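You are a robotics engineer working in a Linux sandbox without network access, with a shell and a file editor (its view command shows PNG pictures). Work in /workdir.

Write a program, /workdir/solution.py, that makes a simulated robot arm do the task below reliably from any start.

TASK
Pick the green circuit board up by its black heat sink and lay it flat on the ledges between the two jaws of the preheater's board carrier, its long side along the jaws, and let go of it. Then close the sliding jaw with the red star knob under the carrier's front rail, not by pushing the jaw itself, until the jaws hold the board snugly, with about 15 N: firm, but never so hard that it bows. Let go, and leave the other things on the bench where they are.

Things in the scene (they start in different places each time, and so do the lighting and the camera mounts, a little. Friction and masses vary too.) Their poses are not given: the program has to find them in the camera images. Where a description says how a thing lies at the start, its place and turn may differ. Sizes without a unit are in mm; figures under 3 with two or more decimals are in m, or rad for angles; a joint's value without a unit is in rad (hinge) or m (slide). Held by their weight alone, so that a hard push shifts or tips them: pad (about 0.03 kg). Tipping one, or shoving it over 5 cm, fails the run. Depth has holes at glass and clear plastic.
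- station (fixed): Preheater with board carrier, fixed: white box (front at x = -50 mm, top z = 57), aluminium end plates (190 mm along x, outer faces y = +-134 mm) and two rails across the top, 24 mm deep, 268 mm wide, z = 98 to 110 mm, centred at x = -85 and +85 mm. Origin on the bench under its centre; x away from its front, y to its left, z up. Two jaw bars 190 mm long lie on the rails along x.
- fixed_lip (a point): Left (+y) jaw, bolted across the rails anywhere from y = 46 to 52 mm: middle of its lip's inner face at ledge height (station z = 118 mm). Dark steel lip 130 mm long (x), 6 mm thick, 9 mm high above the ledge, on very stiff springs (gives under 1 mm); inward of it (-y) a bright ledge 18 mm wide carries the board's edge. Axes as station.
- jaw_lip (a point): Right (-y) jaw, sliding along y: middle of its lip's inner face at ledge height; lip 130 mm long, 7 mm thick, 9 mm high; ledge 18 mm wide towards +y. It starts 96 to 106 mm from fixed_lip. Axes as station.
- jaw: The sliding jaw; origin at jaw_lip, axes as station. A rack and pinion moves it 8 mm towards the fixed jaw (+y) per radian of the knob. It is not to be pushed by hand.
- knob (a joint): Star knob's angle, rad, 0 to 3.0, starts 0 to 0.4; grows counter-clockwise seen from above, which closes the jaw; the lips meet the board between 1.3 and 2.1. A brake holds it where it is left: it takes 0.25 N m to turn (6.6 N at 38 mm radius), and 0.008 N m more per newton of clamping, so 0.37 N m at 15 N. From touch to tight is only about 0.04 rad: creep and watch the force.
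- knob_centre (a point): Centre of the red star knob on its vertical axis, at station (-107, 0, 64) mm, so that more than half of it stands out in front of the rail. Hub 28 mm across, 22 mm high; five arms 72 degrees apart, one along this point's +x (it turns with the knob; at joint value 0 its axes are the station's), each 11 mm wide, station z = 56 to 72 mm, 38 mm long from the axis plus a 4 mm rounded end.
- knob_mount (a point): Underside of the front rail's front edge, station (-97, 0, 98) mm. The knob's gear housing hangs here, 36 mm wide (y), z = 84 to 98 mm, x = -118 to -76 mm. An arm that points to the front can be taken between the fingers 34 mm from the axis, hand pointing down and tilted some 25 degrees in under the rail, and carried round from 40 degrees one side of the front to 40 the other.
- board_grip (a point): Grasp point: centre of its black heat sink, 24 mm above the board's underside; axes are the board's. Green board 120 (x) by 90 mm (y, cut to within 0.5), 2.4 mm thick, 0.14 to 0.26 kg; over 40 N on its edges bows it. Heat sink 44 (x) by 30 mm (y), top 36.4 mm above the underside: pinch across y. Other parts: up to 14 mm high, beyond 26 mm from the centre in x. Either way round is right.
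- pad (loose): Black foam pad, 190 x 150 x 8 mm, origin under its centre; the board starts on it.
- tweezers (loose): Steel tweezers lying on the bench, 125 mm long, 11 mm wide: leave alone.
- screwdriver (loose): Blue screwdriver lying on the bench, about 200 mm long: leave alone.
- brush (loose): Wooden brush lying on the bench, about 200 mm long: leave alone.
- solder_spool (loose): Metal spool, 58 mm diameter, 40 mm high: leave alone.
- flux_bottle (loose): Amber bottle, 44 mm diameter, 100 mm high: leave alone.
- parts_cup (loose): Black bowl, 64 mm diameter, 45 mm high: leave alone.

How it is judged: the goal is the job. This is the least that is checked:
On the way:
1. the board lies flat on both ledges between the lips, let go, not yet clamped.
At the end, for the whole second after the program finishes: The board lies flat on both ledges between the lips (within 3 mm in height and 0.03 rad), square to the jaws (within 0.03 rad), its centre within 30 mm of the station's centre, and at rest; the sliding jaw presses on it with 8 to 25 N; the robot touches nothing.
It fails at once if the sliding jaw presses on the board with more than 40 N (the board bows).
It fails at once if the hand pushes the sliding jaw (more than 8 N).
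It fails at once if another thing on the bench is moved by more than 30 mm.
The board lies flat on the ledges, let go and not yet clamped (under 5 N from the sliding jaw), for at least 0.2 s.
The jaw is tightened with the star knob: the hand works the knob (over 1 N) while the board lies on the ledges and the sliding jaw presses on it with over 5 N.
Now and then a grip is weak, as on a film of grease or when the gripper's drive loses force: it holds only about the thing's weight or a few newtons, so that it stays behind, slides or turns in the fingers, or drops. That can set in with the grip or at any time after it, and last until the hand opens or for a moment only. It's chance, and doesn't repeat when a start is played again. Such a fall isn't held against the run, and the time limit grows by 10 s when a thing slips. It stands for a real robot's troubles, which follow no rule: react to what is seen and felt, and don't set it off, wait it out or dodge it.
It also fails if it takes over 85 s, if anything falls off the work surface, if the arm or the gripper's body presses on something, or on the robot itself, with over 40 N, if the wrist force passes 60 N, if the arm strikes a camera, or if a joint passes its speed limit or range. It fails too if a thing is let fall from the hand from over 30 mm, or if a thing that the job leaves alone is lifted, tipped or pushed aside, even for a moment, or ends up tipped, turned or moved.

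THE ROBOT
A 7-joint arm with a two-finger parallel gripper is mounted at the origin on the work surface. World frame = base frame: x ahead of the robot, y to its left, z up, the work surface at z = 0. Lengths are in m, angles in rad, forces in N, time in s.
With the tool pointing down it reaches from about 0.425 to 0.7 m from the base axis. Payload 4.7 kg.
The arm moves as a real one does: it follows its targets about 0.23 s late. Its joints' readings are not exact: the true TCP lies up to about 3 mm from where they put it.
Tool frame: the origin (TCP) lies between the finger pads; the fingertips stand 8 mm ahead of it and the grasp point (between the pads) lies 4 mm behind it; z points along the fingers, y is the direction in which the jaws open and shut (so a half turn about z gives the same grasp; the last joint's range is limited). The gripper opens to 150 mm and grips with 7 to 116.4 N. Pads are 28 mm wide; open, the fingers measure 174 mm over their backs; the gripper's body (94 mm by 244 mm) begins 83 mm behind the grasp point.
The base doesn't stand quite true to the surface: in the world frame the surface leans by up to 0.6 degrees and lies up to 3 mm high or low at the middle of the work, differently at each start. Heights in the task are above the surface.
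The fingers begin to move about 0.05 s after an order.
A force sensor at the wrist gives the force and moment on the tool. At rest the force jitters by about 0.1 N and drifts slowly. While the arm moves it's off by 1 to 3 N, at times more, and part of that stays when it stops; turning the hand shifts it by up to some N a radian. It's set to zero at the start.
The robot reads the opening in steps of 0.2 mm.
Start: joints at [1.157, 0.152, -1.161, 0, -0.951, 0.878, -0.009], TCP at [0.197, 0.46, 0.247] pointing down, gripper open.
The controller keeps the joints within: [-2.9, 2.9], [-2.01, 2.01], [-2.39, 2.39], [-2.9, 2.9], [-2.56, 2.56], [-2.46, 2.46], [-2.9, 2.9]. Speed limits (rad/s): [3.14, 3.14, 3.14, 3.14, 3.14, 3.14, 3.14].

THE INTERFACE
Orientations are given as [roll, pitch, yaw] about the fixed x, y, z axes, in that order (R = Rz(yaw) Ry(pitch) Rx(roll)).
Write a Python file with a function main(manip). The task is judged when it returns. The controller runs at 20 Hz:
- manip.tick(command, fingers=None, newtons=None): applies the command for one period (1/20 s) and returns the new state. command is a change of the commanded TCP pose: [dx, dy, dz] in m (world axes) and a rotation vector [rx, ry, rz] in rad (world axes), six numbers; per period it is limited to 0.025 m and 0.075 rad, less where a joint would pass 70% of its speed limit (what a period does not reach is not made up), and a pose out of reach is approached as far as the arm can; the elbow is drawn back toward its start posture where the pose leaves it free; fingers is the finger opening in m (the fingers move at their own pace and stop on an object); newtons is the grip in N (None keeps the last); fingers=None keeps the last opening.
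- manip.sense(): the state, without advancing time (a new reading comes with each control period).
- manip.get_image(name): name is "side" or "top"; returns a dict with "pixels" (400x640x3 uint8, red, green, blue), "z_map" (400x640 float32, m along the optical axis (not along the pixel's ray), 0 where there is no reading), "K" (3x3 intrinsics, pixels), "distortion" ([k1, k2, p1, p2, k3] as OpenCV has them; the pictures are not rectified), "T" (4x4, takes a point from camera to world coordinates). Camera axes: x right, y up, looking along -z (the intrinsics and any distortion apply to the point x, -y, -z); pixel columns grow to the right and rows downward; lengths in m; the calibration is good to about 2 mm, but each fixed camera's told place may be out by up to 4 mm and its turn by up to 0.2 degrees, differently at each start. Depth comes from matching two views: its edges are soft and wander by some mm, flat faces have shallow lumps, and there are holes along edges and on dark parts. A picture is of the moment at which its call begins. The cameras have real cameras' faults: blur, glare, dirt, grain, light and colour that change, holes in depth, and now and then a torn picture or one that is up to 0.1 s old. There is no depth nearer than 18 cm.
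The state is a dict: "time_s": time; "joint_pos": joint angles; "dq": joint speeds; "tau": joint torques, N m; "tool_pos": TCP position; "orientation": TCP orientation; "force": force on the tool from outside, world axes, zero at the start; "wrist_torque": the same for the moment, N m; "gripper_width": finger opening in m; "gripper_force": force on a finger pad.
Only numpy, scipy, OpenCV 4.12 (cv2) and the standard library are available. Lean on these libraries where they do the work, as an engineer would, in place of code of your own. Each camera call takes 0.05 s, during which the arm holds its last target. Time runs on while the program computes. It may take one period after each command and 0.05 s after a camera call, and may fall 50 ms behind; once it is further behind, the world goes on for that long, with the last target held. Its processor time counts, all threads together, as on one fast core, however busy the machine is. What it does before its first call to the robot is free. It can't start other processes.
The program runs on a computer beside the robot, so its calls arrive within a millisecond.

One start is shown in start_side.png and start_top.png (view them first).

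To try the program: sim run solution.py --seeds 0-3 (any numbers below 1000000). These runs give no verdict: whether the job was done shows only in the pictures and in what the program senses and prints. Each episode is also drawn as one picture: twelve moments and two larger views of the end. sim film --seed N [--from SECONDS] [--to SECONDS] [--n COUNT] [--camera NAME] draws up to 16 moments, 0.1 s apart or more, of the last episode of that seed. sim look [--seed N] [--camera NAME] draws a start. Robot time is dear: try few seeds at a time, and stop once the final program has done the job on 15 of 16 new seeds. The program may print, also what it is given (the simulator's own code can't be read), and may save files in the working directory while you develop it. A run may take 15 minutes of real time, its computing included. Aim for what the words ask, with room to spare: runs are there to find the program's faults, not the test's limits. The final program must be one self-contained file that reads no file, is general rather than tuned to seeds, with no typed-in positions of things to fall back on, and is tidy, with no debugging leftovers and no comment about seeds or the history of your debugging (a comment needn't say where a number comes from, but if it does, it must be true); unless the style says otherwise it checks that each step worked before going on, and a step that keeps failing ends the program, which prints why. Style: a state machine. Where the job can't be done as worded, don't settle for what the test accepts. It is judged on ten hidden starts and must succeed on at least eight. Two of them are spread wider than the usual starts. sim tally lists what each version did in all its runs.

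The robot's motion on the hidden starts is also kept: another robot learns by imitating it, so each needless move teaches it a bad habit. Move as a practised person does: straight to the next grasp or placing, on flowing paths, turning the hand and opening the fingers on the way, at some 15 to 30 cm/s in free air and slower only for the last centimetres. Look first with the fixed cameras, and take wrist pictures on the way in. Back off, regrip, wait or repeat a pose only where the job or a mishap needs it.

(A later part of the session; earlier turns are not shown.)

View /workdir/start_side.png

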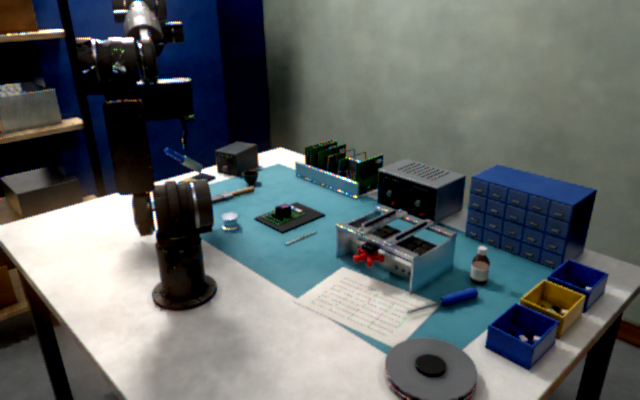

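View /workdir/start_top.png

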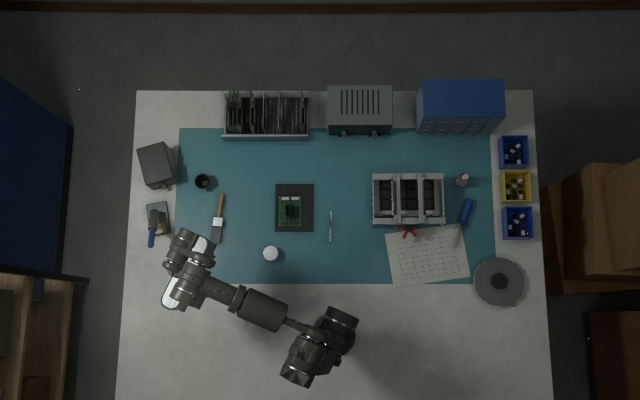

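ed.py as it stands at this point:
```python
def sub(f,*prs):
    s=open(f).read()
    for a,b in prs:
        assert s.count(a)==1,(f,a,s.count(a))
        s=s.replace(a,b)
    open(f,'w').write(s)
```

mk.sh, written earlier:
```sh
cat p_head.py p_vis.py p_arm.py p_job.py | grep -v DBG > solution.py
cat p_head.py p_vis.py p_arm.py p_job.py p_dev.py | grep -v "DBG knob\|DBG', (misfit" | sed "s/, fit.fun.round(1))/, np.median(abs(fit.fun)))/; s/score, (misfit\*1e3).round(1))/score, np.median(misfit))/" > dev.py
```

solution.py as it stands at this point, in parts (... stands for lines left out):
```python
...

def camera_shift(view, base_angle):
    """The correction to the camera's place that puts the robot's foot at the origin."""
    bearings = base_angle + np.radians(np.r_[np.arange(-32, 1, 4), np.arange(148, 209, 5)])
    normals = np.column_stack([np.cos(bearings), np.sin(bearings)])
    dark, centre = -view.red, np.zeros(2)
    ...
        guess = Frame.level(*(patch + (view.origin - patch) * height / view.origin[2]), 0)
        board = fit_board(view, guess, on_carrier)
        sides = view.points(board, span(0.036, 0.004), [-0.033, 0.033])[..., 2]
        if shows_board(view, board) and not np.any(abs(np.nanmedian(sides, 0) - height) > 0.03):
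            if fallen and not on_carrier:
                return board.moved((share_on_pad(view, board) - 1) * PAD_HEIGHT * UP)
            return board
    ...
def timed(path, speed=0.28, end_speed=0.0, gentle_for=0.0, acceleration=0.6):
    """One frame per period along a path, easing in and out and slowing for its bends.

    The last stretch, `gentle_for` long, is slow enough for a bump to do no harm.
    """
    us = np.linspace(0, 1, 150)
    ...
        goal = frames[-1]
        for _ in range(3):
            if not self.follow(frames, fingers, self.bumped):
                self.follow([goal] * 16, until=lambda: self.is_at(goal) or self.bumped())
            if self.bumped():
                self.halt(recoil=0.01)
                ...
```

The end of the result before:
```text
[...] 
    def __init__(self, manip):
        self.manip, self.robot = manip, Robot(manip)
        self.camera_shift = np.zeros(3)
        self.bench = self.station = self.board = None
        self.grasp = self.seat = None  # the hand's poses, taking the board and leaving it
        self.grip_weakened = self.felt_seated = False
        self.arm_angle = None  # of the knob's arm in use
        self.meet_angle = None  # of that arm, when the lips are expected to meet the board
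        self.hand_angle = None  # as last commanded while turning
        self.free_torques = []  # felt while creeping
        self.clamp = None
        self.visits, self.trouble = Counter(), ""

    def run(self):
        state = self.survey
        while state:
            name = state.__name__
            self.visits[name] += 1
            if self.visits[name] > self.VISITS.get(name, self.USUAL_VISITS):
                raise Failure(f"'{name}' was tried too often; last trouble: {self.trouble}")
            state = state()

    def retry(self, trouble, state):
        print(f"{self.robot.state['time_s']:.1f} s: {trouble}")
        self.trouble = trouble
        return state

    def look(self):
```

```bash
cd /workdir; python3 - <<'E'
from ed import sub
sub('p_arm.py',("[goal] * 16","[goal] * 30"),("is slow enough for a bump to do no harm.","is slow, to soften a bump."))
sub('p_vis.py',('''        if shows_board(view, board) and not np.any(abs(np.nanmedian(sides, 0) - height) > 0.03):
''','''        out_of_plane = np.any(abs(np.nanmedian(sides, axis=0) - height) > 0.03)
        if shows_board(view, board) and not out_of_plane:
'''),('''    bearings = base_angle''','''    # These two arcs of the foot's rim show on either side of the shoulder.
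    bearings = base_angle'''))
E
sh mk.sh; grep -n "DBG\|seed\|mark(\|note(" solution.py; md5sum solution.py; sim run solution.py --seeds 100-107 | grep -v printed
```

```text
77c8ae84a946928ccf5a5dda02468ce2  solution.py
seed 100: ran (28.0 s, 0.15 s of it while the program computed)
  peaks (forces smoothed over 0.04 s; joint_speed as a share of its limit): {'wrist_N': 11.17, 'joint_speed': 0.39}
    Done: the board is clamped with about 16 N.
seed 101: ran (26.96 s, 0.16 s of it while the program computed)
  peaks (forces smoothed over 0.04 s; joint_speed as a share of its limit): {'wrist_N': 16.02, 'joint_speed': 0.4}
    Done: the board is clamped with about 15 N.
seed 102: ran (26.52 s, 0.17 s of it while the program computed)
  peaks (forces smoothed over 0.04 s; joint_speed as a share of its limit): {'wrist_N': 14.38, 'joint_speed': 0.43}
    Done: the board is clamped with about 17 N.
seed 103: ran (26.04 s, 0.14 s of it while the program computed)
  peaks (forces smoothed over 0.04 s; joint_speed as a share of its limit): {'wrist_N': 12.48, 'joint_speed': 0.4}
    Done: the board is clamped with about 16 N.
seed 104: ran (27.54 s, 0.19 s of it while the program computed)
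  peaks (forces smoothed over 0.04 s; joint_speed as a share of its limit): {'wrist_N': 15.97, 'joint_speed': 0.4}
    Done: the board is clamped with about 16 N.
seed 105: ran (27.58 s, 0.18 s of it while the program computed)
  peaks (forces smoothed over 0.04 s; joint_speed as a share of its limit): {'wrist_N': 9.46, 'joint_speed': 0.42}
    Stopped: the jaw has passed the board's edge without clamping it
seed 106: ran (26.05 s, 0.25 s of it while the program computed)
  peaks (forces smoothed over 0.04 s; joint_speed as a share of its limit): {'wrist_N': 11.36, 'joint_speed': 0.49}
    Done: the board is clamped with about 15 N.
seed 107: ran (26.47 s, 0.27 s of it while the program computed)
  peaks (forces smoothed over 0.04 s; joint_speed as a share of its limit): {'wrist_N': 11.3, 'joint_speed': 0.48}
    Done: the board is clamped with about 17 N.
seed 100 drawn, picture: /workdir/pics/film_66_100.png
seed 101 drawn, picture: /workdir/pics/film_66_101.png
seed 102 drawn, picture: /workdir/pics/film_66_102.png
seed 103 drawn, picture: /workdir/pics/film_66_103.png
seed 104 drawn, picture: /workdir/pics/film_66_104.png
seed 105 drawn, picture: /workdir/pics/film_66_105.png
seed 106 drawn, picture: /workdir/pics/film_66_106.png
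seed 107 drawn, picture: /workdir/pics/film_66_107.png
8 run
```

View /workdir/pics/film_66_105.png

```bash
cd /workdir && cat p_head.py p_job.py
```

```bash
cd /workdir && cat p_vis.py p_arm.py p_dev.py mk.sh
```

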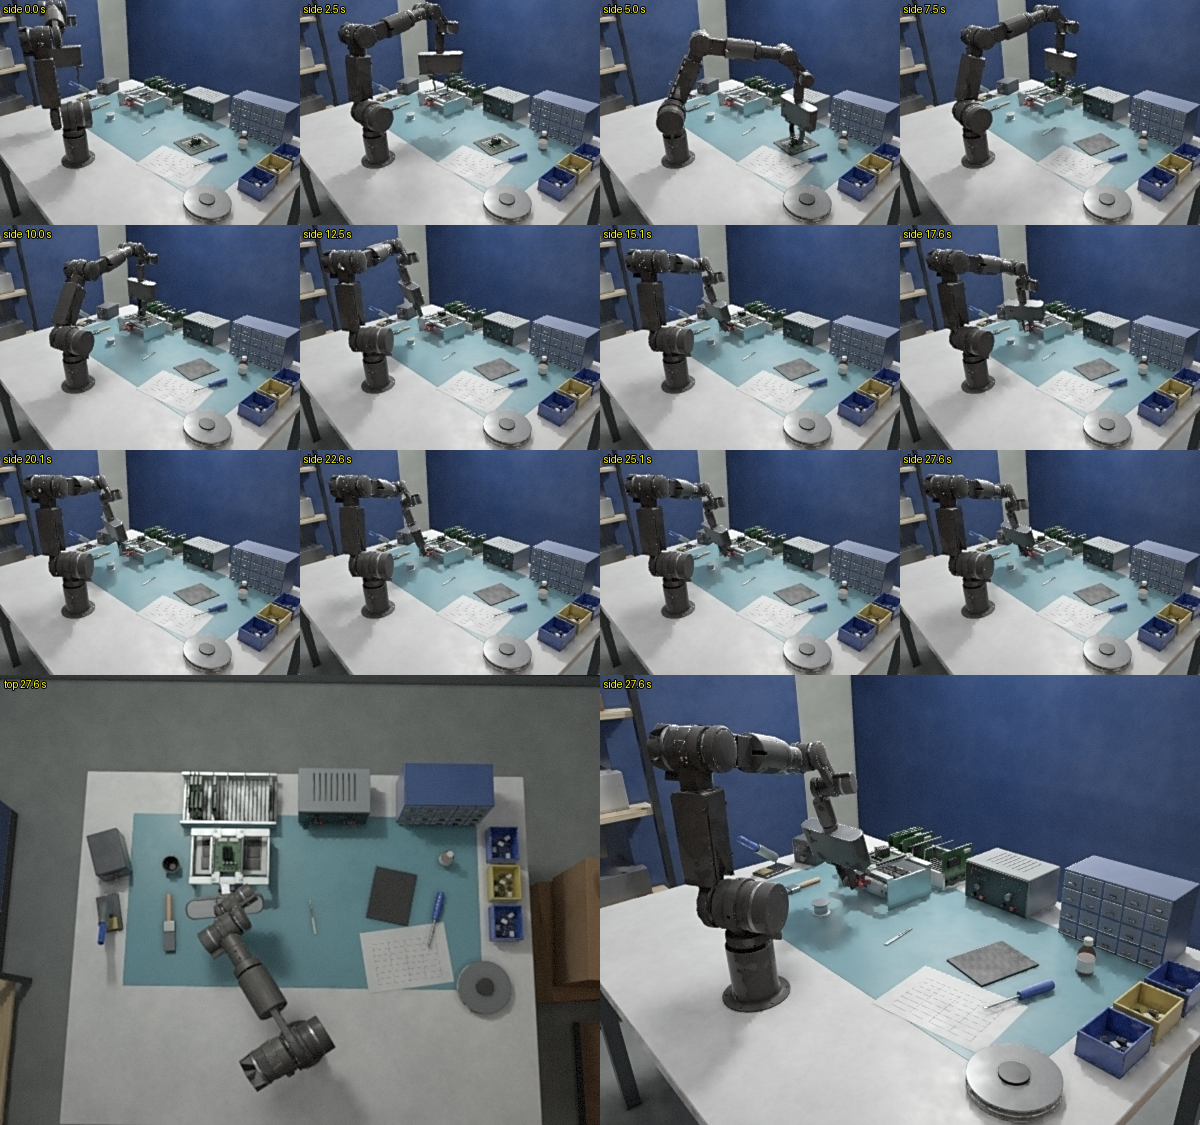

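```text
"""Lay the circuit board in the preheater's carrier and clamp it with the star knob.

The top camera finds the board, the carrier and the knob; the robot's own foot in the same
picture corrects the camera's told place. The board is lowered until it is felt to touch. The
knob is then carried round, one arm at a time, until its torque has risen by what 15 N of
clamping takes. Lengths are in m, angles in rad, forces in N.
"""
from collections import Counter
from dataclasses import dataclass

import cv2
import numpy as np
from scipy.interpolate import BSpline
from scipy.optimize import least_squares
from scipy.spatial.transform import Rotation

cv2.setNumThreads(1)

# The board
BOARD_LENGTH, BOARD_WIDTH, BOARD_THICKNESS = 0.120, 0.090, 0.0024
SINK_WIDTH, SINK_TOP = 0.030, 0.0364
PAD_HEIGHT = 0.008

# The station, in its own frame
RAIL_TOP, RAIL_INNER, RAIL_OUTER, HALF_WIDTH = 0.110, 0.073, 0.097, 0.134
LEDGE_TOP, LEDGE_WIDTH, LIP_HEIGHT = 0.118, 0.018, 0.009
LEDGE_BLOOM = 0.0008  # a bright ledge looks this much wider than it is
KNOB_CENTRE = np.array([-0.107, 0.0, 0.064])
ARM_PITCH, ARM_LENGTH, ARM_HALF_WIDTH = 2 * np.pi / 5, 0.038, 0.0055
JAW_TRAVEL = 0.008  # m per rad of the knob, and so also N m per N of clamping
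BRAKE_TORQUE = 0.25

# The robot
START_TCP, START_YAW = np.array([0.1969, 0.4596, 0.2465]), -1.9756  # the controller's first target
FOOT_RADIUS, FOOT_HEIGHT = 0.081, 0.010
SENSOR_TO_TCP = 0.235
BODY_TO_TCP = 0.087
PERIOD, LAG = 0.05, 0.23
TURN_RATE, BRAKING, GENTLE_SPEED = 0.85, 0.3, 0.035
UP = np.array([0.0, 0.0, 1.0])
DOWN = Rotation.from_euler("xyz", [np.pi, 0, np.pi])

# Handling the board
GRIP_HEIGHT = 0.022  # of the TCP above the board's underside
SINK_OPENING = 0.060
GRIP, LIGHT_GRIP = 45.0, 8.0
HOVER = 0.032  # above the seat, where feeling for it begins
TOUCH, BUMP = 2.5, 9.0
TOUCH_SPEED = 0.014
EARLY = 0.005  # a touch this far above the seat is not the board lying flat on the ledges

# Working the knob; angles are counter-clockwise from the station's front
CLAMP = 15.0
KNOB_TILT = 0.3
KNOB_SKEW = 0.18  # the hand is turned this far ahead, so that the pad bears on the arm's tip alone
ARM_OPENING, PUSH_OPENING = 0.032, 0.020
KNOB_CLEAR = 0.038  # drawn back this far, the fingers pass over the arms
KNOB_DEPTH = 0.02  # the fingertips come this far down past the arms' tops
STROKE_END = 0.52
WIND_RATE, CREEP_RATE, TIGHTEN_RATE = 0.5, 0.13, 0.07
CREEP_LEAD = 0.27  # creeping begins this far before the lips are expected to meet the board


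# ---------------------------------------------------------------- the job

class Job:
    """The state machine. Each state is a method that returns the next state, or None when done."""

    VISITS = {"survey": 3, "pick": 4}  # how often a state may be entered
    USUAL_VISITS = 6

    def __init__(self, manip):
        self.manip, self.robot = manip, Robot(manip)
        self.camera_shift = np.zeros(3)
        self.bench = self.station = self.board = None
        self.grasp = self.seat = None  # the hand's poses, taking the board and leaving it
        self.grip_weakened = self.felt_seated = False
        self.arm_angle = None  # of the knob's arm in use
        self.meet_angle = None  # of that arm, when the lips are expected to meet the board
        self.hand_angle = None  # as last commanded while turning
        self.free_torques = []  # felt while creeping
        self.clamp = None
        self.visits, self.trouble = Counter(), ""

    def run(self):
        state = self.survey
        while state:
            name = state.__name__
            self.visits[name] += 1
            if self.visits[name] > self.VISITS.get(name, self.USUAL_VISITS):
                raise Failure(f"'{name}' was tried too often; last trouble: {self.trouble}")
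            self.manip.mark(name)  # DBG
            state = state()

    def retry(self, trouble, state):
        print(f"{self.robot.state['time_s']:.1f} s: {trouble}")
        self.trouble = trouble
        return state

    def look(self):
        return View([self.manip.get_image("top") for _ in range(3)], self.camera_shift)

    def sees_board_seated(self, slack):
        return any(board_is_seated(self.look(), self.station, slack) for _ in range(2))

    # ------------------------------------------------------------ the board

    def survey(self):
        view = self.look()
        correction = camera_shift(view, self.robot.state["joint_pos"][0])
        self.camera_shift = self.camera_shift + correction
        view.origin = view.origin + correction
        self.bench = fit_bench(view)
        self.station = find_station(view, self.bench)
        if self.station is None:
            return self.retry("the station is not recognised", self.survey)
        self.board = find_board(view, self.bench)
        if self.board is None:
            return self.retry("the board is not recognised", self.survey)
        self.arm_angle = self.station.arm_angle
        self.meet_angle = self.arm_angle + self.station.play / JAW_TRAVEL
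        print('DBG', self.station.frame.pos, self.station.frame.rot.as_rotvec()[2], 'play', self.station.play, 'a0', self.arm_angle, 'y0', self.station.jaw_lip*1e3-8*(self.arm_angle+.628), 'board', self.board.pos, self.board.rot.as_rotvec()[2])
        return self.pick

    def pick(self):
        robot, station = self.robot, self.station
        turn = (self.board.rot * station.frame.rot.inv()).as_rotvec()[2]
        grasp = Frame(self.board.point(GRIP_HEIGHT * UP),
                      station.frame.rot * Rotation.from_rotvec(wrap(turn, np.pi) * UP) * DOWN)
        if self.beside_station(grasp.pos):
            # Grip high enough for the gripper's body to clear the rails.
            grasp.pos[2] = max(grasp.pos[2], station.frame.pos[2] + RAIL_TOP + 0.009 - BODY_TO_TCP)
        above = np.r_[grasp.pos[:2], max(0.19, grasp.pos[2] + 0.07)]
        swing = (robot.target.pos + above) / 2
        radius = (np.hypot(*robot.target.pos[:2]) + np.hypot(*above[:2])) / 2
        swing[:2] *= radius / np.hypot(*swing[:2])
        path = route(robot.target, [swing, above, grasp.pos + 0.045 * UP], grasp, (0, 0.65))
        if not robot.arrive(timed(path), SINK_OPENING):
            return self.retry("the hand met something on its way to the heat sink", self.find_again)
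        self.grasp = grasp
        return self.grip

    def grip(self):
        robot, seat = self.robot, self.station.seat
        robot.hold(0.35, 0.0)
        print('DBG grip', robot.opening, robot.state['gripper_force'])
        if not self.holding():
            return self.retry("the fingers did not close on the heat sink", self.find_again)
        self.grip_weakened = False
        grip_height = robot.pose.pos[2] - self.board.pos[2]
        self.seat = Frame(seat.point(grip_height * UP), seat.rot * DOWN)
        return self.carry

    def regrip(self):
        """Break off the lift and take a fresh hold."""
        self.robot.halt()
        self.let_go()
        self.robot.follow([self.grasp] * 8, until=lambda: self.robot.is_at(self.grasp))
        return self.grip

    def beside_station(self, place):
        x, y, _ = self.station.frame.local(place)
        return abs(x) < RAIL_OUTER + 0.13 and abs(y) < HALF_WIDTH + 0.13

    def holding(self):
        return abs(self.robot.opening - SINK_WIDTH) < 0.005

    def carry(self):
        robot, seat = self.robot, self.seat
        start, top = robot.target.pos, seat.pos[2] + 0.065
        corners = [np.r_[start[:2], top], np.r_[seat.pos[:2], top]]
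        if self.beside_station(start):
            corners.insert(0, np.r_[start[:2], top - 0.03])
        path = route(robot.target, corners, Frame(seat.pos + HOVER * UP, seat.rot), (0.25, 0.75))
        for frame in timed(path, end_speed=0.05):
            robot.step(frame)
            if not self.holding():
                return self.retry("the board slipped out of the fingers", self.find_again)
            if robot.state["gripper_force"] < 0.65 * GRIP:
                if frame.pos[2] < start[2] + 0.015 and self.visits["regrip"] < 2:
                    return self.retry("the grip went weak before the board was up", self.regrip)
                self.grip_weakened = True
        return self.set_down

    def height_over_seat(self):
        return self.robot.pose.pos[2] - self.seat.pos[2]

    def lower(self, force=TOUCH, free=None):
        """Lower the board until it presses with the force, or is well past the seat.

        Returns the wrench from before the touch, which is measured on the way unless given.
        """
        robot, seat = self.robot, self.seat
        speed, patience = (0.05, 1.5) if free is None else (TOUCH_SPEED, 0.0)
        aside = seat.local(robot.pose.pos)[1]
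        while self.holding() and self.height_over_seat() > -0.008:
            height = robot.target.pos[2] - seat.pos[2]
            speed = np.clip(2.0 * (height - 0.004), TOUCH_SPEED, speed)
            # Play in the joints can let the hand drift; it must be on line as it passes the lips.
            last, aside = aside, seat.local(robot.pose.pos)[1]
            off_line = max(abs(aside), abs(aside + (aside - last) * LAG / PERIOD)) > 0.0013
            if off_line and patience > 0 and 0 < height - LIP_HEIGHT < 0.005:
                patience -= PERIOD
                robot.step()
                print('DBG wait', round(aside*1e3,1), end=' ')
            else:
                robot.step(Frame(seat.pos + (height - speed * PERIOD) * UP, seat.rot))
            before = robot.earlier_wrench() if free is None else free
            if (before - robot.wrench())[2] > force + 30 * (speed - TOUCH_SPEED):
                robot.step(Frame(seat.pos + self.height_over_seat() * UP, seat.rot))
                robot.hold(0.15)
                if (before - robot.wrench(2))[2] > force / 2:
                    return before
                speed = TOUCH_SPEED
        return robot.earlier_wrench()

    def try_beside(self, distance):
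        """Lift the board off what it touches and lower it a little way across the jaws."""
        robot = self.robot
        self.seat = Frame(self.seat.pos + self.station.frame.rot.apply([0, distance, 0]),
                          self.seat.rot)
        lifted = robot.target.pos + 0.016 * UP
        goal = Frame(np.r_[self.seat.pos[:2], lifted[2]], self.seat.rot)
        robot.follow(timed(route(robot.target, [lifted], goal), 0.06) + [goal] * 6)
        return self.lower()

    def set_down(self):
        robot = self.robot
        free = self.lower()
        height = self.height_over_seat()
        print('DBG touch', height*1e3, (robot.wrench(2)-free), robot.pose.pos-self.seat.pos)
        if self.holding() and not self.grip_weakened and EARLY < height < LIP_HEIGHT + EARLY:
            # This may be a lip's top: try further from the side that touches.
            _, fy, _, mx, _, _ = robot.wrench(2) - free
            away = np.sign(mx + SENSOR_TO_TCP * fy) * (self.station.play / 2 + 0.001)
            free = self.try_beside(away)
            print('DBG probe', away, self.height_over_seat()*1e3)
            if self.holding() and self.height_over_seat() > height - LIP_HEIGHT / 2:
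                free = self.try_beside(-away)
        self.felt_seated = self.holding() and self.height_over_seat() < EARLY
        if self.holding() and not self.felt_seated:
            # The board has slid or turned in the fingers; a light grip lets it settle level.
            robot.grip = LIGHT_GRIP
            self.lower(4 * TOUCH, free)
            print('DBG level', self.height_over_seat()*1e3)
        if not self.holding() and self.height_over_seat() > LIP_HEIGHT:
            return self.retry("the board slipped out of the fingers", self.find_again)
        self.let_go()
        return self.reach_knob

    def let_go(self):
        self.robot.grip = GRIP
        self.robot.hold(0.2, SINK_OPENING)

    def find_again(self):
        """Draw the hand back out of the camera's way and look where the board is."""
        robot = self.robot
        self.let_go()
        here = robot.target.pos
        bearing = np.arctan2(here[1], here[0])
        aside = Frame(np.array([0.36 * np.cos(bearing), 0.36 * np.sin(bearing), 0.24]),
                      Rotation.from_euler("yz", [-0.4, bearing]) * DOWN)
        if np.linalg.norm(here - aside.pos) > 0.01:
            corners = [np.r_[here[:2], max(z, here[2] + 0.01)] for z in (0.19, 0.24)]
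            robot.follow(timed(route(robot.target, corners, aside, (0.3, 1))))
            robot.hold(0.2)
        view = self.look()
        self.felt_seated = False
        if board_is_seated(view, self.station, slack=-0.001):
            return self.reach_knob
        self.board = find_board(view, self.bench, fallen=True)
        if self.board is None:
            return self.retry("the board is not seen lying face up", self.find_again)
        print('DBG refound', self.board.pos, self.board.rot.as_rotvec())
        return self.pick

    # ------------------------------------------------------------ the knob

    def reach_knob(self):
        robot, knob = self.robot, self.station.knob
        goal = hand_at_knob(knob, self.arm_angle)
        top = self.station.seat.pos[2] + 0.075
        above = hand_at_knob(knob, self.arm_angle, top - knob.pos[2]).pos
        corners = [above, hand_at_knob(knob, self.arm_angle, 0.04).pos]
        if robot.target.pos[2] < top:
            corners = [np.r_[robot.target.pos[:2], z] for z in (top - 0.015, top)] + corners
        frames = timed(route(robot.target, corners, goal, (0.15, 0.75)), 0.25,
                       gentle_for=KNOB_DEPTH)
        clear = next(i for i, frame in enumerate(frames) if frame.pos[2] > top - 0.015) + 5
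        robot.follow(frames[:clear])
        if not robot.arrive(frames[clear:], ARM_OPENING):
            return self.retry("a finger met the knob", self.take_arm)
        return self.check_board

    def take_arm(self):
        """Come down on the arm afresh, and a little to either side if a finger lands on it."""
        robot, knob = self.robot, self.station.knob
        for shift in (0.0, -0.25, 0.25):
            angle = self.arm_angle + shift
            above = hand_at_knob(knob, angle, KNOB_CLEAR)
            lifted = np.r_[robot.target.pos[:2], above.pos[2]]
            robot.follow(timed(route(robot.target, [lifted], above), 0.1), ARM_OPENING)
            robot.hold(0.3)
            if robot.arrive(timed(route(above, [], hand_at_knob(knob, angle)), 0.025)):
                self.arm_angle, self.meet_angle = angle, self.meet_angle + shift
                return self.check_board if self.hand_angle is None else self.turn
        robot.follow(timed(route(robot.target, [], above), 0.1))
        raise Failure("the fingers do not get astride an arm of the knob")

    def check_board(self):
        self.robot.hold(0.1)
        if self.sees_board_seated(0.005 if self.felt_seated else 0.001):
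            return self.turn
        return self.retry("the board does not lie between the lips", self.find_again)

    def feel_knob(self, free):
        """The torque on the knob from the pushing finger, and the angle of the arm it pushes."""
        robot, knob = self.robot, self.station.knob
        hand, pad = robot.pose, robot.opening / 2
        # The wrist's moments give the sideways force with far less drift than its forces do.
        _, _, fz, mx, my, _ = robot.wrench(2) - free
        force = hand.rot.apply([my / SENSOR_TO_TCP, (pad * fz - mx) / SENSOR_TO_TCP, fz])
        lever = (hand.point([0, pad, 0]) - knob.pos) * [1, 1, 0]
        lever *= ARM_LENGTH / np.linalg.norm(lever)
        x, y, _ = knob.local(hand.point([0, pad - ARM_HALF_WIDTH, 0]))
        return np.cross(force, lever)[2], np.arctan2(y, x)

    def free_torque(self):
        """What the knob takes with nothing clamped; the latest readings may hold some clamping."""
        settled = self.free_torques[:-10]
        felt = np.median(settled) if len(settled) > 5 else BRAKE_TORQUE
        return np.clip(felt, 0.8 * BRAKE_TORQUE, 1.25 * BRAKE_TORQUE)

    def turn(self):
        """Carry the arm round: briskly while the jaw is free, creeping when it is nearly shut."""
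        robot, knob = self.robot, self.station.knob
        free = robot.wrench(3)
        self.hand_angle, rate, ahead = self.arm_angle, 0.0, 0.0
        brisk_from, brisk_to = -np.inf, min(self.meet_angle - CREEP_LEAD, STROKE_END)
        while True:
            ahead = min(ahead + 0.0008, PUSH_OPENING / 2 - ARM_HALF_WIDTH)
            self.hand_angle += rate * PERIOD
            robot.step(hand_at_knob(knob, self.hand_angle, 0, ahead), PUSH_OPENING)
            torque, angle = self.feel_knob(free)
            pushing = torque > 0.7 * BRAKE_TORQUE
            if pushing:
                self.arm_angle = angle
            clamp = (torque - self.free_torque()) / JAW_TRAVEL
            creeping = rate < 1.5 * CREEP_RATE
            if pushing and creeping and abs(clamp) < 5:
                self.free_torques.append(torque)
            self.manip.note(torque, angle, self.hand_angle, clamp, rate)  # DBG

            if creeping and clamp > CLAMP - 1.5:
                robot.hold(0.25)
                self.clamp = (self.feel_knob(free)[0] - self.free_torque()) / JAW_TRAVEL
                print('DBG tight', self.clamp, 'free', self.free_torque(), len(self.free_torques), 'angle', angle, 'late', angle-.04-self.meet_angle)
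                if self.clamp > CLAMP - 3 and self.arm_angle > self.meet_angle - 0.4:
                    return self.leave
                if self.clamp > CLAMP - 3:
                    robot.halt()
                    return self.retry("the knob is stiff with the jaw still open", self.take_arm)
            elif not creeping and clamp > 12:
                # Stiff sooner than expected: take back the arm's lag and feel the way from here.
                self.hand_angle -= rate * LAG
                rate, brisk_from = 0.0, self.arm_angle + 0.1
                print('DBG stiff', angle)

            if self.arm_angle > self.meet_angle + 0.5:
                raise Failure("the jaw has passed the board's edge without clamping it")
            if self.hand_angle > self.arm_angle + 0.65:
                robot.halt()
                return self.retry("the finger lost the knob's arm", self.take_arm)
            coming = self.arm_angle + rate * LAG * pushing
            clamping = creeping and clamp > 2.5
            if coming > STROKE_END + 0.12 * clamping:
                robot.hold(LAG)
                self.arm_angle = self.feel_knob(free)[1]
                return self.next_arm

            room = max(brisk_to - coming, 0) if self.arm_angle > brisk_from else 0
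            limit = min(np.sqrt(CREEP_RATE ** 2 + 1.6 * room), WIND_RATE)
            if clamping:
                limit = TIGHTEN_RATE
            elif not pushing:
                limit = 1.4 * CREEP_RATE
            rate = min(rate + 0.9 * PERIOD, limit)

    def off_the_arm(self, waypoints, gentle_for=0.0):
        """Let go of the arm; returns the frames left of a way through (angle, back) waypoints.

        The loaded hand would spring forward, so the fingers open only as it draws back.
        """
        points = [(self.hand_angle, 0, PUSH_OPENING / 2 - ARM_HALF_WIDTH), (self.arm_angle, 0, 0)]
        curve = spline(points + [(*waypoint, 0) for waypoint in waypoints])
        frames = timed(lambda us: hand_at_knob(self.station.knob, *curve(us).T), 0.15,
                       gentle_for=gentle_for)
        openings = np.interp(range(14), [3, 11], [PUSH_OPENING, ARM_OPENING])
        for frame, opening in zip(frames, openings):
            self.robot.step(frame, opening)
        return frames[len(openings):]

    def next_arm(self):
        old, new = self.arm_angle, self.arm_angle - ARM_PITCH
        frames = self.off_the_arm([(old, KNOB_CLEAR), (old - 0.3, KNOB_CLEAR),
                                   (new + 0.3, KNOB_CLEAR), (new, KNOB_CLEAR), (new, 0)],
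                                  gentle_for=KNOB_DEPTH)
        self.arm_angle, self.meet_angle = new, self.meet_angle - ARM_PITCH
        if not self.robot.arrive(frames):
            return self.retry("a finger met the knob", self.take_arm)
        self.robot.hold(0.1)
        return self.turn

    def leave(self):
        self.robot.follow(self.off_the_arm([(self.arm_angle, 0.02), (self.arm_angle, 0.07)]))
        if not self.sees_board_seated(0.007):
            raise Failure("the board is no longer seen between the lips")
        print(f"Done: the board is clamped with about {self.clamp:.0f} N.")
        return None


def main(manip):
    try:
        Job(manip).run()
    except Failure as failure:
        print(f"Stopped: {failure}")
```

```text

class Failure(Exception):
    """A step went wrong in a way that trying again will not mend."""


@dataclass
class Frame:
    """A position and an orientation in the world."""
    pos: np.ndarray
    rot: Rotation

    @classmethod
    def level(cls, x, y, z, yaw):
        return cls(np.array([x, y, z]), Rotation.from_euler("z", yaw))

    def point(self, local):
        return self.pos + self.rot.apply(local)

    def local(self, point):
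        return self.rot.inv().apply(point - self.pos)

    def moved(self, local, turn=0.0):
        return Frame(self.point(local), self.rot * Rotation.from_euler("z", turn))


def wrap(angle, period):
    return (angle + period / 2) % period - period / 2


# ---------------------------------------------------------------- seeing

class View:
    """A few pictures from the top camera, merged so that grain and torn pictures drop out."""

    def __init__(self, shots, shift):
        self.colour = np.median([s["pixels"] for s in shots], axis=0).astype(np.float32)  # DBG
        r, g, b = cv2.split(np.median([s["pixels"] for s in shots], axis=0).astype(np.float32))
        # Most of the picture is grey floor and bench, which gives the white balance.
        r, b = (c / np.median((c[::4, ::4] + 1) / (g[::4, ::4] + 1)) for c in (r, b))
        self.red, self.brightness = r, g
        self.redness = np.maximum(r - (g + b) / 2, 0)
        self.greenness = (g - np.maximum(r, b)) / (g + 40)
        depths = np.array([s["z_map"] for s in shots])
        self.depth = depths.sum(0) / np.maximum((depths > 0).sum(0), 1)
        self.K, self.distortion = shots[0]["K"], np.array(shots[0]["distortion"], float)
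        self.axes = shots[0]["T"][:3, :3] * [1, -1, -1]  # OpenCV's camera axes
        self.origin = shots[0]["T"][:3, 3] + shift

    def flatten(self, image, frame, xs, ys):
        """The image as it falls on the frame's xy plane: rows at xs, columns at ys."""
        steps = frame.rot.apply([[0, ys[1] - ys[0], 0], [xs[1] - xs[0], 0, 0]])
        corner = frame.point([xs[0], ys[0], 0]) - self.origin
        to_camera = self.axes.T @ np.column_stack([*steps, corner])
        maps = cv2.initUndistortRectifyMap(self.K, self.distortion, np.linalg.inv(to_camera),
                                           np.eye(3), (len(ys), len(xs)), cv2.CV_32FC1)
        return cv2.remap(image, *maps, cv2.INTER_CUBIC)

    def points(self, frame, xs, ys):
        """The surface points seen on the rays through a grid; NaN where there is no depth."""
        grid = np.stack(np.meshgrid(xs, ys, [0.0], indexing="ij"), -1).reshape(-1, 3)
        rays = frame.point(grid) - self.origin
        depth = np.where(self.depth > 0, self.depth, np.nan).astype(np.float32)
        scale = self.flatten(depth, frame, xs, ys).reshape(-1) / (rays @ self.axes[:, 2])
        return (self.origin + rays * scale[:, None]).reshape(len(xs), len(ys), 3)

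    def edge(self, image, frame, point, direction, length, reach, either_way=False):
        """How far along `direction` from `point` the image falls (or changes) most steeply."""
        step = 0.0005
        across = np.arange(-reach - 0.004, reach + 0.004 + step / 2, step)
        along = np.linspace(-length / 2, length / 2, 9)
        profile = self.flatten(image, frame.moved(point, direction), across, along).mean(1)
        fall = -np.gradient(cv2.GaussianBlur(profile, (1, 0), 2.0).ravel())
        if either_way:
            fall = np.abs(fall)
        peak = 8 + np.argmax(fall[8:-8])
        near = slice(peak - 6, peak + 7)
        weight = np.maximum(fall[near] - fall[peak] / 2, 1e-9)
        return np.average(across[near], weights=weight)


def span(half, step):
    return np.arange(-half, half + step / 2, step)


def fit_edges(view, image, frame, edges, reaches, sliders=0, either_way=False):
    """Shift and turn a frame until its edges lie on those in the image.

    An edge is (point, outward direction, length, slider). Edges that share a slider number
    may move together along y. Returns the frame, the sliders' moves and each edge's misfit.
    """
    slides = np.zeros(sliders)
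    for reach in reaches:
        rows, offsets = [], []
        for (x, y, z), direction, length, slider in edges:
            nx, ny = np.cos(direction), np.sin(direction)
            slid = np.array([slider == i for i in range(sliders)], float)
            y += slid @ slides
            rows.append([nx, ny, x * ny - y * nx, *(ny * slid)])
            offsets.append(view.edge(image, frame, [x, y, z], direction, length, reach, either_way))
        rows, offsets = 1000 * np.array(rows), 1000 * np.array(offsets)
        fit = least_squares(lambda v: rows @ v - offsets, np.zeros(3 + sliders), lambda v: rows,
                            loss="soft_l1", f_scale=0.5, x_scale="jac")
        frame = frame.moved([*fit.x[:2], 0], fit.x[2])
        slides += fit.x[3:]
    return frame, slides, np.abs(fit.fun) / 1000


def search(layers, xs, ys, radius, yaws, within=np.inf):
    """The score, place and yaw at which flattened images match their templates best, together."""
    x, y = np.meshgrid(*[span(radius, xs[1] - xs[0])] * 2, indexing="ij")
    allowed = (np.hypot(xs[:, None], ys) < within).astype(np.uint8)
    best = (-np.inf,)
    for yaw in yaws:
        c, s = np.cos(yaw), np.sin(yaw)
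        scores = 0
        for image, template in layers:
            kernel = template(c * x + s * y, c * y - s * x).astype(np.float32)
            scores = scores + cv2.filter2D(image, -1, kernel / kernel[kernel > 0].sum(),
                                           borderType=cv2.BORDER_CONSTANT)
        _, score, _, (column, row) = cv2.minMaxLoc(scores, allowed)
        best = max(best, (score, xs[row], ys[column], yaw))
    return best


def camera_shift(view, base_angle):
    """The correction to the camera's place that puts the robot's foot at the origin."""
    # These two arcs of the foot's rim show on either side of the shoulder.
    bearings = base_angle + np.radians(np.r_[np.arange(-32, 1, 4), np.arange(148, 209, 5)])
    normals = np.column_stack([np.cos(bearings), np.sin(bearings)])
    dark, centre = -view.red, np.zeros(2)
    for reach in (0.014, 0.006, 0.004):
        frame = Frame.level(*centre, FOOT_HEIGHT, 0)
        offsets = np.array([view.edge(dark, frame, [*(FOOT_RADIUS * n), 0], b, 0.006, reach)
                            for n, b in zip(normals, bearings)])
        fit = least_squares(lambda v: normals @ v - 1000 * offsets, np.zeros(2),
                            loss="soft_l1", f_scale=0.5)
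        centre += fit.x / 1000
    print('DBG foot', centre*1e3, fit.fun.round(1))
    if np.median(np.abs(fit.fun)) > 1.5 or np.linalg.norm(centre) > 0.018:
        return np.zeros(3)
    return np.r_[-centre, 0]


def fit_bench(view):
    """The bench's height as a function of place: its lean is measured, its level is taken as 0."""
    points = view.points(Frame.level(0.5, 0, 0, 0), span(0.26, 0.013), span(0.56, 0.014))
    points = points[abs(points[..., 2]) < 0.025]
    middle = np.array([0.55, 0.0])
    rows = np.column_stack([points[:, :2] - middle, np.ones(len(points))])
    plane = least_squares(lambda v: rows @ v - points[:, 2], np.zeros(3), lambda v: rows,
                          loss="soft_l1", f_scale=0.004).x
    print('DBG bench', plane*1e3)
    lean = np.clip(plane[:2], -0.0105, 0.0105)
    return lambda place: lean @ (place[:2] - middle)


@dataclass
class Station:
    frame: Frame
    fixed_lip: float  # y of the lips' inner faces
    jaw_lip: float
    arm_angle: float  # of the knob's arm to take first, counter-clockwise from the front

    @property
    def play(self):
        return self.fixed_lip - self.jaw_lip - BOARD_WIDTH

    @property
    def seat(self):
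        """Where the board's underside belongs."""
        return self.frame.moved([0, (self.fixed_lip + self.jaw_lip) / 2, LEDGE_TOP])

    @property
    def knob(self):
        """The knob's centre, with x towards the station's front."""
        return self.frame.moved(KNOB_CENTRE, np.pi)


def carrier_template(x, y):
    inside = (abs(x) < RAIL_OUTER) & (abs(y) < HALF_WIDTH)
    bars = inside & ((abs(x) > RAIL_INNER) | (abs(abs(y) - 0.048) < 0.014))
    around = (abs(x) < RAIL_OUTER + 0.02) & (abs(y) < HALF_WIDTH + 0.02)
    return np.where(bars, 1.0, -0.6 * around)


def find_station(view, bench):
    xs, ys = np.arange(0.25, 0.9, 0.005), span(0.65, 0.005)
    heights = view.points(Frame.level(0, 0, RAIL_TOP, 0), xs, ys)[..., 2]
    at_rails = (abs(heights - RAIL_TOP) < 0.022).astype(np.float32)
    score, x, y, yaw = search([(at_rails, carrier_template)], xs, ys, 0.195, span(1.2, 0.06))
    print('DBG st', score, x, y, yaw)
    if score < 0.2:
        return None

    # The rails' far edges are used: from the camera no side face shows beside them.
    lip = 0.05
    ledge_edge = lip - LEDGE_WIDTH - LEDGE_BLOOM
    edges = [((RAIL_OUTER, y, RAIL_TOP), 0, 0.02, None)
             for y in (-0.115, -0.09, -0.012, 0.012, 0.09, 0.115)]
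    edges += [((-RAIL_INNER, y, RAIL_TOP), 0, 0.02, None)
              for y in (-0.105, -0.085, -0.012, 0.012, 0.085, 0.105)]
    for slider, side in enumerate((1, -1)):
        edges += [((x, side * HALF_WIDTH, RAIL_TOP), side * np.pi / 2, 0.008, None)
                  for x in (-0.089, -0.081, 0.081, 0.089)]
        edges += [((x, side * ledge_edge, LEDGE_TOP), -side * np.pi / 2, 0.016, slider)
                  for x in span(0.04, 0.016) + 0.012]
    guess = Frame.level(x, y, bench([x, y]), yaw)
    frame, slides, misfit = fit_edges(view, view.red, guess, edges, (0.012, 0.008, 0.004),
                                      sliders=2)
    print('DBG', (misfit*1e3).round(1))
    arm_angle = find_knob_arm(view, frame)
    station = Station(frame, lip + slides[0], -lip + slides[1], arm_angle)
    gap = station.fixed_lip - station.jaw_lip
    if arm_angle is None or np.median(misfit) > 0.0015 or not 0.092 < gap < 0.112:
        return None
    return station


def find_knob_arm(view, station):
    """The angle from the station's front to the knob's arm on the side where a stroke begins."""
    redness, knob = view.redness, station.moved(KNOB_CENTRE, np.pi)
    angles = np.arange(-1.05, 0.9, 0.01)
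    along, across = np.linspace(0.026, 0.038, 5), span(ARM_HALF_WIDTH, ARM_HALF_WIDTH / 2)
    grid = span(0.05, 0.001)
    flat = view.flatten(redness, knob, grid, grid)
    a, r, t = np.meshgrid(angles, along, across, indexing="ij")
    rows, columns = [((v - grid[0]) / 0.001).reshape(len(angles), -1).astype(np.float32)
                     for v in (r * np.cos(a) - t * np.sin(a), r * np.sin(a) + t * np.cos(a))]
    profile = cv2.remap(flat, columns, rows, cv2.INTER_LINEAR).mean(1)
    first = np.where(angles < 0.1, np.maximum(profile - profile[angles < 0.1].max() / 2, 0), 0)
    print('DBG knob', profile.max(), profile[::6].round())
    if profile.max() < 5:
        return None
    return np.average(angles, weights=first)


def beyond_rim(x, y):
    """How far a point in the board's frame lies outside its outline."""
    return np.maximum(abs(x) - BOARD_LENGTH / 2, abs(y) - BOARD_WIDTH / 2)


def outline_template(x, y):
    out = beyond_rim(x, y)
    return np.exp(-(out / 0.002) ** 2) - 0.7 * np.exp(-((out - 0.007) / 0.002) ** 2)


def area_template(x, y):
    out = beyond_rim(x, y)
    return np.select([out < -0.015, out < 0, out < 0.015], [0.0, 1.0, -1.0], 0.0)


def patch_template(x, y):
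    return np.select([np.hypot(x, y) < 0.055, np.hypot(x, y) < 0.095], [1.0, -0.3], 0.0)


def green_patches(view):
    """Where the lines of sight to the greenest board-sized patches meet the bench."""
    xs, ys = np.arange(0.2, 0.79, 0.005), span(0.6, 0.005)
    green = view.flatten(view.greenness, Frame.level(0, 0, 0, 0), xs, ys)
    green = np.clip(green - max(np.median(green), 0), 0, 0.06)
    least = 0.003
    for _ in range(3):
        score, x, y, _ = search([(green, patch_template)], xs, ys, 0.095, [0])
        print('DBG green', score, x, y)
        if score < least:
            return
        yield np.array([x, y, 0])
        least = max(least, score / 2)
        green[np.hypot(xs[:, None] - x, ys - y) < 0.08] = 0


def board_edges():
    z = BOARD_THICKNESS
    sides = [((x, side * BOARD_WIDTH / 2, z), side * np.pi / 2, 0.014, None)
             for side in (1, -1) for x in span(0.042, 0.014)]
    ends = [((side * BOARD_LENGTH / 2, y, z), (1 - side) * np.pi / 2, 0.014, None)
            for side in (1, -1) for y in span(0.028, 0.014)]
    return sides + ends


def fit_board(view, guess, on_carrier):
    """The frame of the board's underside, near the guess and in its plane."""
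    grid, top = span(0.11, 0.002), guess.moved(BOARD_THICKNESS * UP)
    green, bright = (view.flatten(i, top, grid, grid) for i in (view.greenness, view.brightness))
    green = np.clip(green / max(np.percentile(green, 90), 0.01), 0, 1)
    green_rim = np.tanh(8 * np.hypot(*np.gradient(green)))
    layers = [(green, area_template), (green_rim, outline_template)]
    # Brightness has sharper edges than colour, but on the carrier its bars would outdo the board.
    if not on_carrier:
        layers.append((np.tanh(np.hypot(*np.gradient(bright)) / 8), outline_template))
    _, x, y, yaw = search(layers, grid, grid, 0.096, span(np.pi / 2, np.pi / 48), within=0.025)
    image = view.greenness if on_carrier else view.brightness
    return fit_edges(view, image, guess.moved([x, y, 0], yaw), board_edges(), (0.004, 0.003),
                     either_way=not on_carrier)[0]


def shows_board(view, board):
    """Whether both long sides are green up to the outline, with the heat sink between them."""
    ys = span(0.055, 0.011)
    bands = view.flatten(view.greenness, board, span(0.036, 0.004), ys).mean(0)
    inner, outer = bands[[2, -3]], bands[[0, -1]]
    middle = span(0.008, 0.004)
    sink = view.flatten(view.greenness, board.moved(SINK_TOP * UP), middle, middle).mean()
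    print('DBG shows', inner, outer, sink)
    return min(inner - outer) > 0.008 and sink < 0.7 * inner.mean()


def share_on_pad(view, board):
    """How much of the board's rim has the pad beside it, which alone is darker than the board."""
    grid = span(0.07, 0.002)
    flat, out = view.flatten(view.brightness, board, grid, grid), beyond_rim(grid[:, None], grid)
    return np.mean(flat[abs(out - 0.008) < 0.002] < np.median(flat[abs(out + 0.007) < 0.003]))


def find_board(view, bench, fallen=False):
    """The frame of the board's underside, lying face up on the pad, the bench or the carrier."""
    for patch in green_patches(view):
        grid = span(0.04, 0.004)
        seen = view.points(Frame.level(*patch, 0), grid, grid)[..., 2]
        on_carrier = np.nanmedian(seen) > RAIL_TOP - 0.02
        height = bench(patch) + (LEDGE_TOP + LIP_HEIGHT / 2 if on_carrier else PAD_HEIGHT)
        guess = Frame.level(*(patch + (view.origin - patch) * height / view.origin[2]), 0)
        board = fit_board(view, guess, on_carrier)
        sides = view.points(board, span(0.036, 0.004), [-0.033, 0.033])[..., 2]
        out_of_plane = np.any(abs(np.nanmedian(sides, axis=0) - height) > 0.03)
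        if shows_board(view, board) and not out_of_plane:
            if fallen and not on_carrier:
                return board.moved((share_on_pad(view, board) - 1) * PAD_HEIGHT * UP)
            return board
    return None


def board_is_seated(view, station, slack):
    """Whether the board lies between the lips, give or take the slack."""
    board, _, _ = fit_edges(view, view.greenness, station.seat, board_edges(), (0.010, 0.005))
    x, y, _ = station.seat.local(board.pos)
    yaw = (board.rot * station.seat.rot.inv()).magnitude()
    print('DBG seated', round(x*1e3,1), round(y*1e3,1), 'play', round(station.play*500,1), round(yaw,3))
    return (shows_board(view, board) and abs(x) < 0.02
            and abs(y) + yaw * BOARD_LENGTH / 2 < station.play / 2 + slack)


# ---------------------------------------------------------------- moving

def smoothstep(u):
    u = np.clip(u, 0, 1)
    return u * u * (3 - 2 * u)


def spline(points):
    """A curve, u from 0 to 1, from the first point to the last, rounding those between."""
    degree = min(2, len(points) - 1)
    knots = np.r_[[0] * degree, np.linspace(0, 1, len(points) - degree + 1), [1] * degree]
    return BSpline(knots, np.array(points), degree)


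def route(start, corners, goal, turning=(0.0, 1.0)):
    """A path that rounds the corners and turns the hand over the given part of the way."""
    curve = spline([start.pos, *corners, goal.pos])
    turn = (goal.rot * start.rot.inv()).as_rotvec()

    def path(us):
        share = smoothstep((us - turning[0]) / (turning[1] - turning[0]))
        return Frame(curve(us), Rotation.from_rotvec(share[:, None] * turn) * start.rot)
    return path


def timed(path, speed=0.28, end_speed=0.0, gentle_for=0.0, acceleration=0.6):
    """One frame per period along a path, easing in and out and slowing for its bends.

    The last stretch, `gentle_for` long, is slow, to soften a bump.
    """
    us = np.linspace(0, 1, 150)
    frames = path(us)
    moves = np.diff(frames.pos, axis=0)
    turns = (frames.rot[1:] * frames.rot[:-1].inv()).as_rotvec()
    steps = np.hstack([moves, 0.12 * turns])  # a turn counts as the move of a point 12 cm out
    lengths = np.linalg.norm(steps, axis=1) + 1e-9
    bends = np.linalg.norm(np.diff(steps / lengths[:, None], axis=0), axis=1) / lengths[1:]
    least_times = np.maximum(np.linalg.norm(moves, axis=1) / speed,
                             np.linalg.norm(turns, axis=1) / TURN_RATE) + 1e-9
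    speeds = np.minimum((lengths / least_times)[1:], np.sqrt(acceleration / (bends + 1e-6)))
    gentle = lengths.sum() - np.cumsum(lengths[:-1]) < gentle_for
    speeds = np.r_[0, np.where(gentle, np.minimum(speeds, GENTLE_SPEED), speeds), end_speed]
    for i, length in enumerate(lengths):
        speeds[i + 1] = min(speeds[i + 1], np.sqrt(speeds[i] ** 2 + 2 * acceleration * length))
    for i, length in reversed(list(enumerate(lengths))):
        speeds[i] = min(speeds[i], np.sqrt(speeds[i + 1] ** 2 + 2 * BRAKING * length))
    times = np.r_[0, np.cumsum(2 * lengths / (speeds[1:] + speeds[:-1]))]
    count = int(np.ceil(times[-1] / PERIOD))
    frames = path(np.interp(np.arange(1, count + 1) * times[-1] / count, times, us))
    return [Frame(frames.pos[i], frames.rot[i]) for i in range(count)]


def hand_at_knob(knob, angle, back=0.0, ahead=0.0):
    """The hand astride an arm's tip, drawn back along its fingers or moved ahead of the arm."""
    angle, back, ahead = np.broadcast_arrays(angle, back, ahead)
    arm = knob.rot * Rotation.from_rotvec(angle[..., None] * UP)
    hand = arm * Rotation.from_euler("xyz", [np.pi, KNOB_TILT, KNOB_SKEW])
    offset = np.stack([np.full(angle.shape, 0.001), -ahead, -back], -1)
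    return Frame(knob.pos + arm.apply([ARM_LENGTH, 0, 0]) + hand.apply(offset), hand)


class Robot:
    """The arm, with its commanded pose and its past wrist readings."""

    def __init__(self, manip):
        self.manip = manip
        self.state = manip.sense()
        self.target = Frame(START_TCP, Rotation.from_euler("xyz", [np.pi, 0, START_YAW]))
        self.grip = GRIP
        self.wrenches = [np.zeros(6)]

    @property
    def pose(self):
        return Frame(self.state["tool_pos"], Rotation.from_euler("xyz", self.state["orientation"]))

    @property
    def opening(self):
        return self.state["gripper_width"]

    def wrench(self, periods=1):
        """Force and moment in the tool's axes, averaged over the last periods."""
        return np.mean(self.wrenches[-periods:], axis=0)

    def earlier_wrench(self):
        """The reading of a moment ago, against which a new contact stands out."""
        return np.median(self.wrenches[-11:-3] or self.wrenches, axis=0)

    def bumped(self):
        return np.linalg.norm((self.wrench() - self.earlier_wrench())[:3]) > BUMP

    def step(self, target=None, fingers=None):
        target = target or self.target
        turn = (target.rot * self.target.rot.inv()).as_rotvec()
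        self.state = self.manip.tick(np.r_[target.pos - self.target.pos, turn], fingers, self.grip)
        self.target = target
        readings = [self.state["force"], self.state["wrist_torque"]]
        self.wrenches.append(self.pose.rot.inv().apply(readings).ravel())

    def hold(self, seconds, fingers=None):
        for _ in range(round(seconds / PERIOD)):
            self.step(None, fingers)

    def follow(self, frames, fingers=None, until=lambda: False):
        """Run through the frames; True if the condition cut the move short."""
        for frame in frames:
            self.step(frame, fingers)
            if until():
                return True
        return False

    def halt(self, recoil=0.0):
        """Take back what the lagging arm has not yet carried out, and draw back by the recoil."""
        goal = self.pose.moved(-recoil * UP)
        self.follow(timed(route(self.target, [], goal), 0.45, 0.45, acceleration=50))

    def arrive(self, frames, fingers=None):
        """Run through the frames and wait for the arm; False if it ran into something."""
        goal = frames[-1]
        for _ in range(3):
            if not self.follow(frames, fingers, self.bumped):
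                self.follow([goal] * 30, until=lambda: self.is_at(goal) or self.bumped())
            if self.bumped():
                self.halt(recoil=0.01)
                return False
            if self.is_at(goal):
                return True
            # The controller drops what a period cannot reach, so make up for it.
            self.target = self.pose
            frames = timed(route(self.target, [], goal), 0.05)
        raise Failure(f"the hand does not reach {goal.pos.round(3)}")

    def is_at(self, frame):
        return (np.linalg.norm(self.pose.pos - frame.pos) < 0.002
                and (self.pose.rot * frame.rot.inv()).magnitude() < 0.02)


_main=main
fault=lambda s,f,n:(f,n)
def main(m):
    import pickle,os,traceback,builtins
    class W:
        L=[];N=[];I=[];M=[];c=np.zeros(3)
        def sense(s):return m.sense()
        def mark(s,n):s.M.append((m.sense()['time_s'],n))
        def note(s,*a):s.N.append((s.L[-1]['time_s'],*a))
        def tick(s,c,f=None,n=None):
            f,n=fault(s,f,n)
            r=m.tick(c,f,n);s.c=s.c+c[:3];s.L.append(dict(r,c=s.c+START_TCP,f=f));return r
        def get_image(s,n):
            t=m.sense()['time_s'];r=m.get_image(n);s.I.append((t,n,r));return r
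    w=W();s0=m.sense();side=m.get_image('side')
    np.set_printoptions(suppress=True,linewidth=200,precision=4)
    try:_main(w)
    finally:
        os.makedirs('logs',exist_ok=True);name='logs/%05d.pkl'%(int(abs(s0['tau'][1])*1e8)%100000)
        pickle.dump(dict(L=w.L,I=w.I[:24],M=w.M,N=w.N,side=side,s=s0,top=[i[2] for i in w.I[:3]]),open(name,'wb'));print(name,[(round(t,2),n) for t,n in w.M])
cat p_head.py p_vis.py p_arm.py p_job.py | grep -v DBG > solution.py
cat p_head.py p_vis.py p_arm.py p_job.py p_dev.py | grep -v "DBG knob\|DBG shows\|DBG green\|DBG foot\|DBG st.,\|DBG bench\|DBG', (misfit" | sed "s/, fit.fun.round(1))/, np.median(abs(fit.fun)))/; s/score, (misfit\*1e3).round(1))/score, np.median(misfit))/" > dev.py
```

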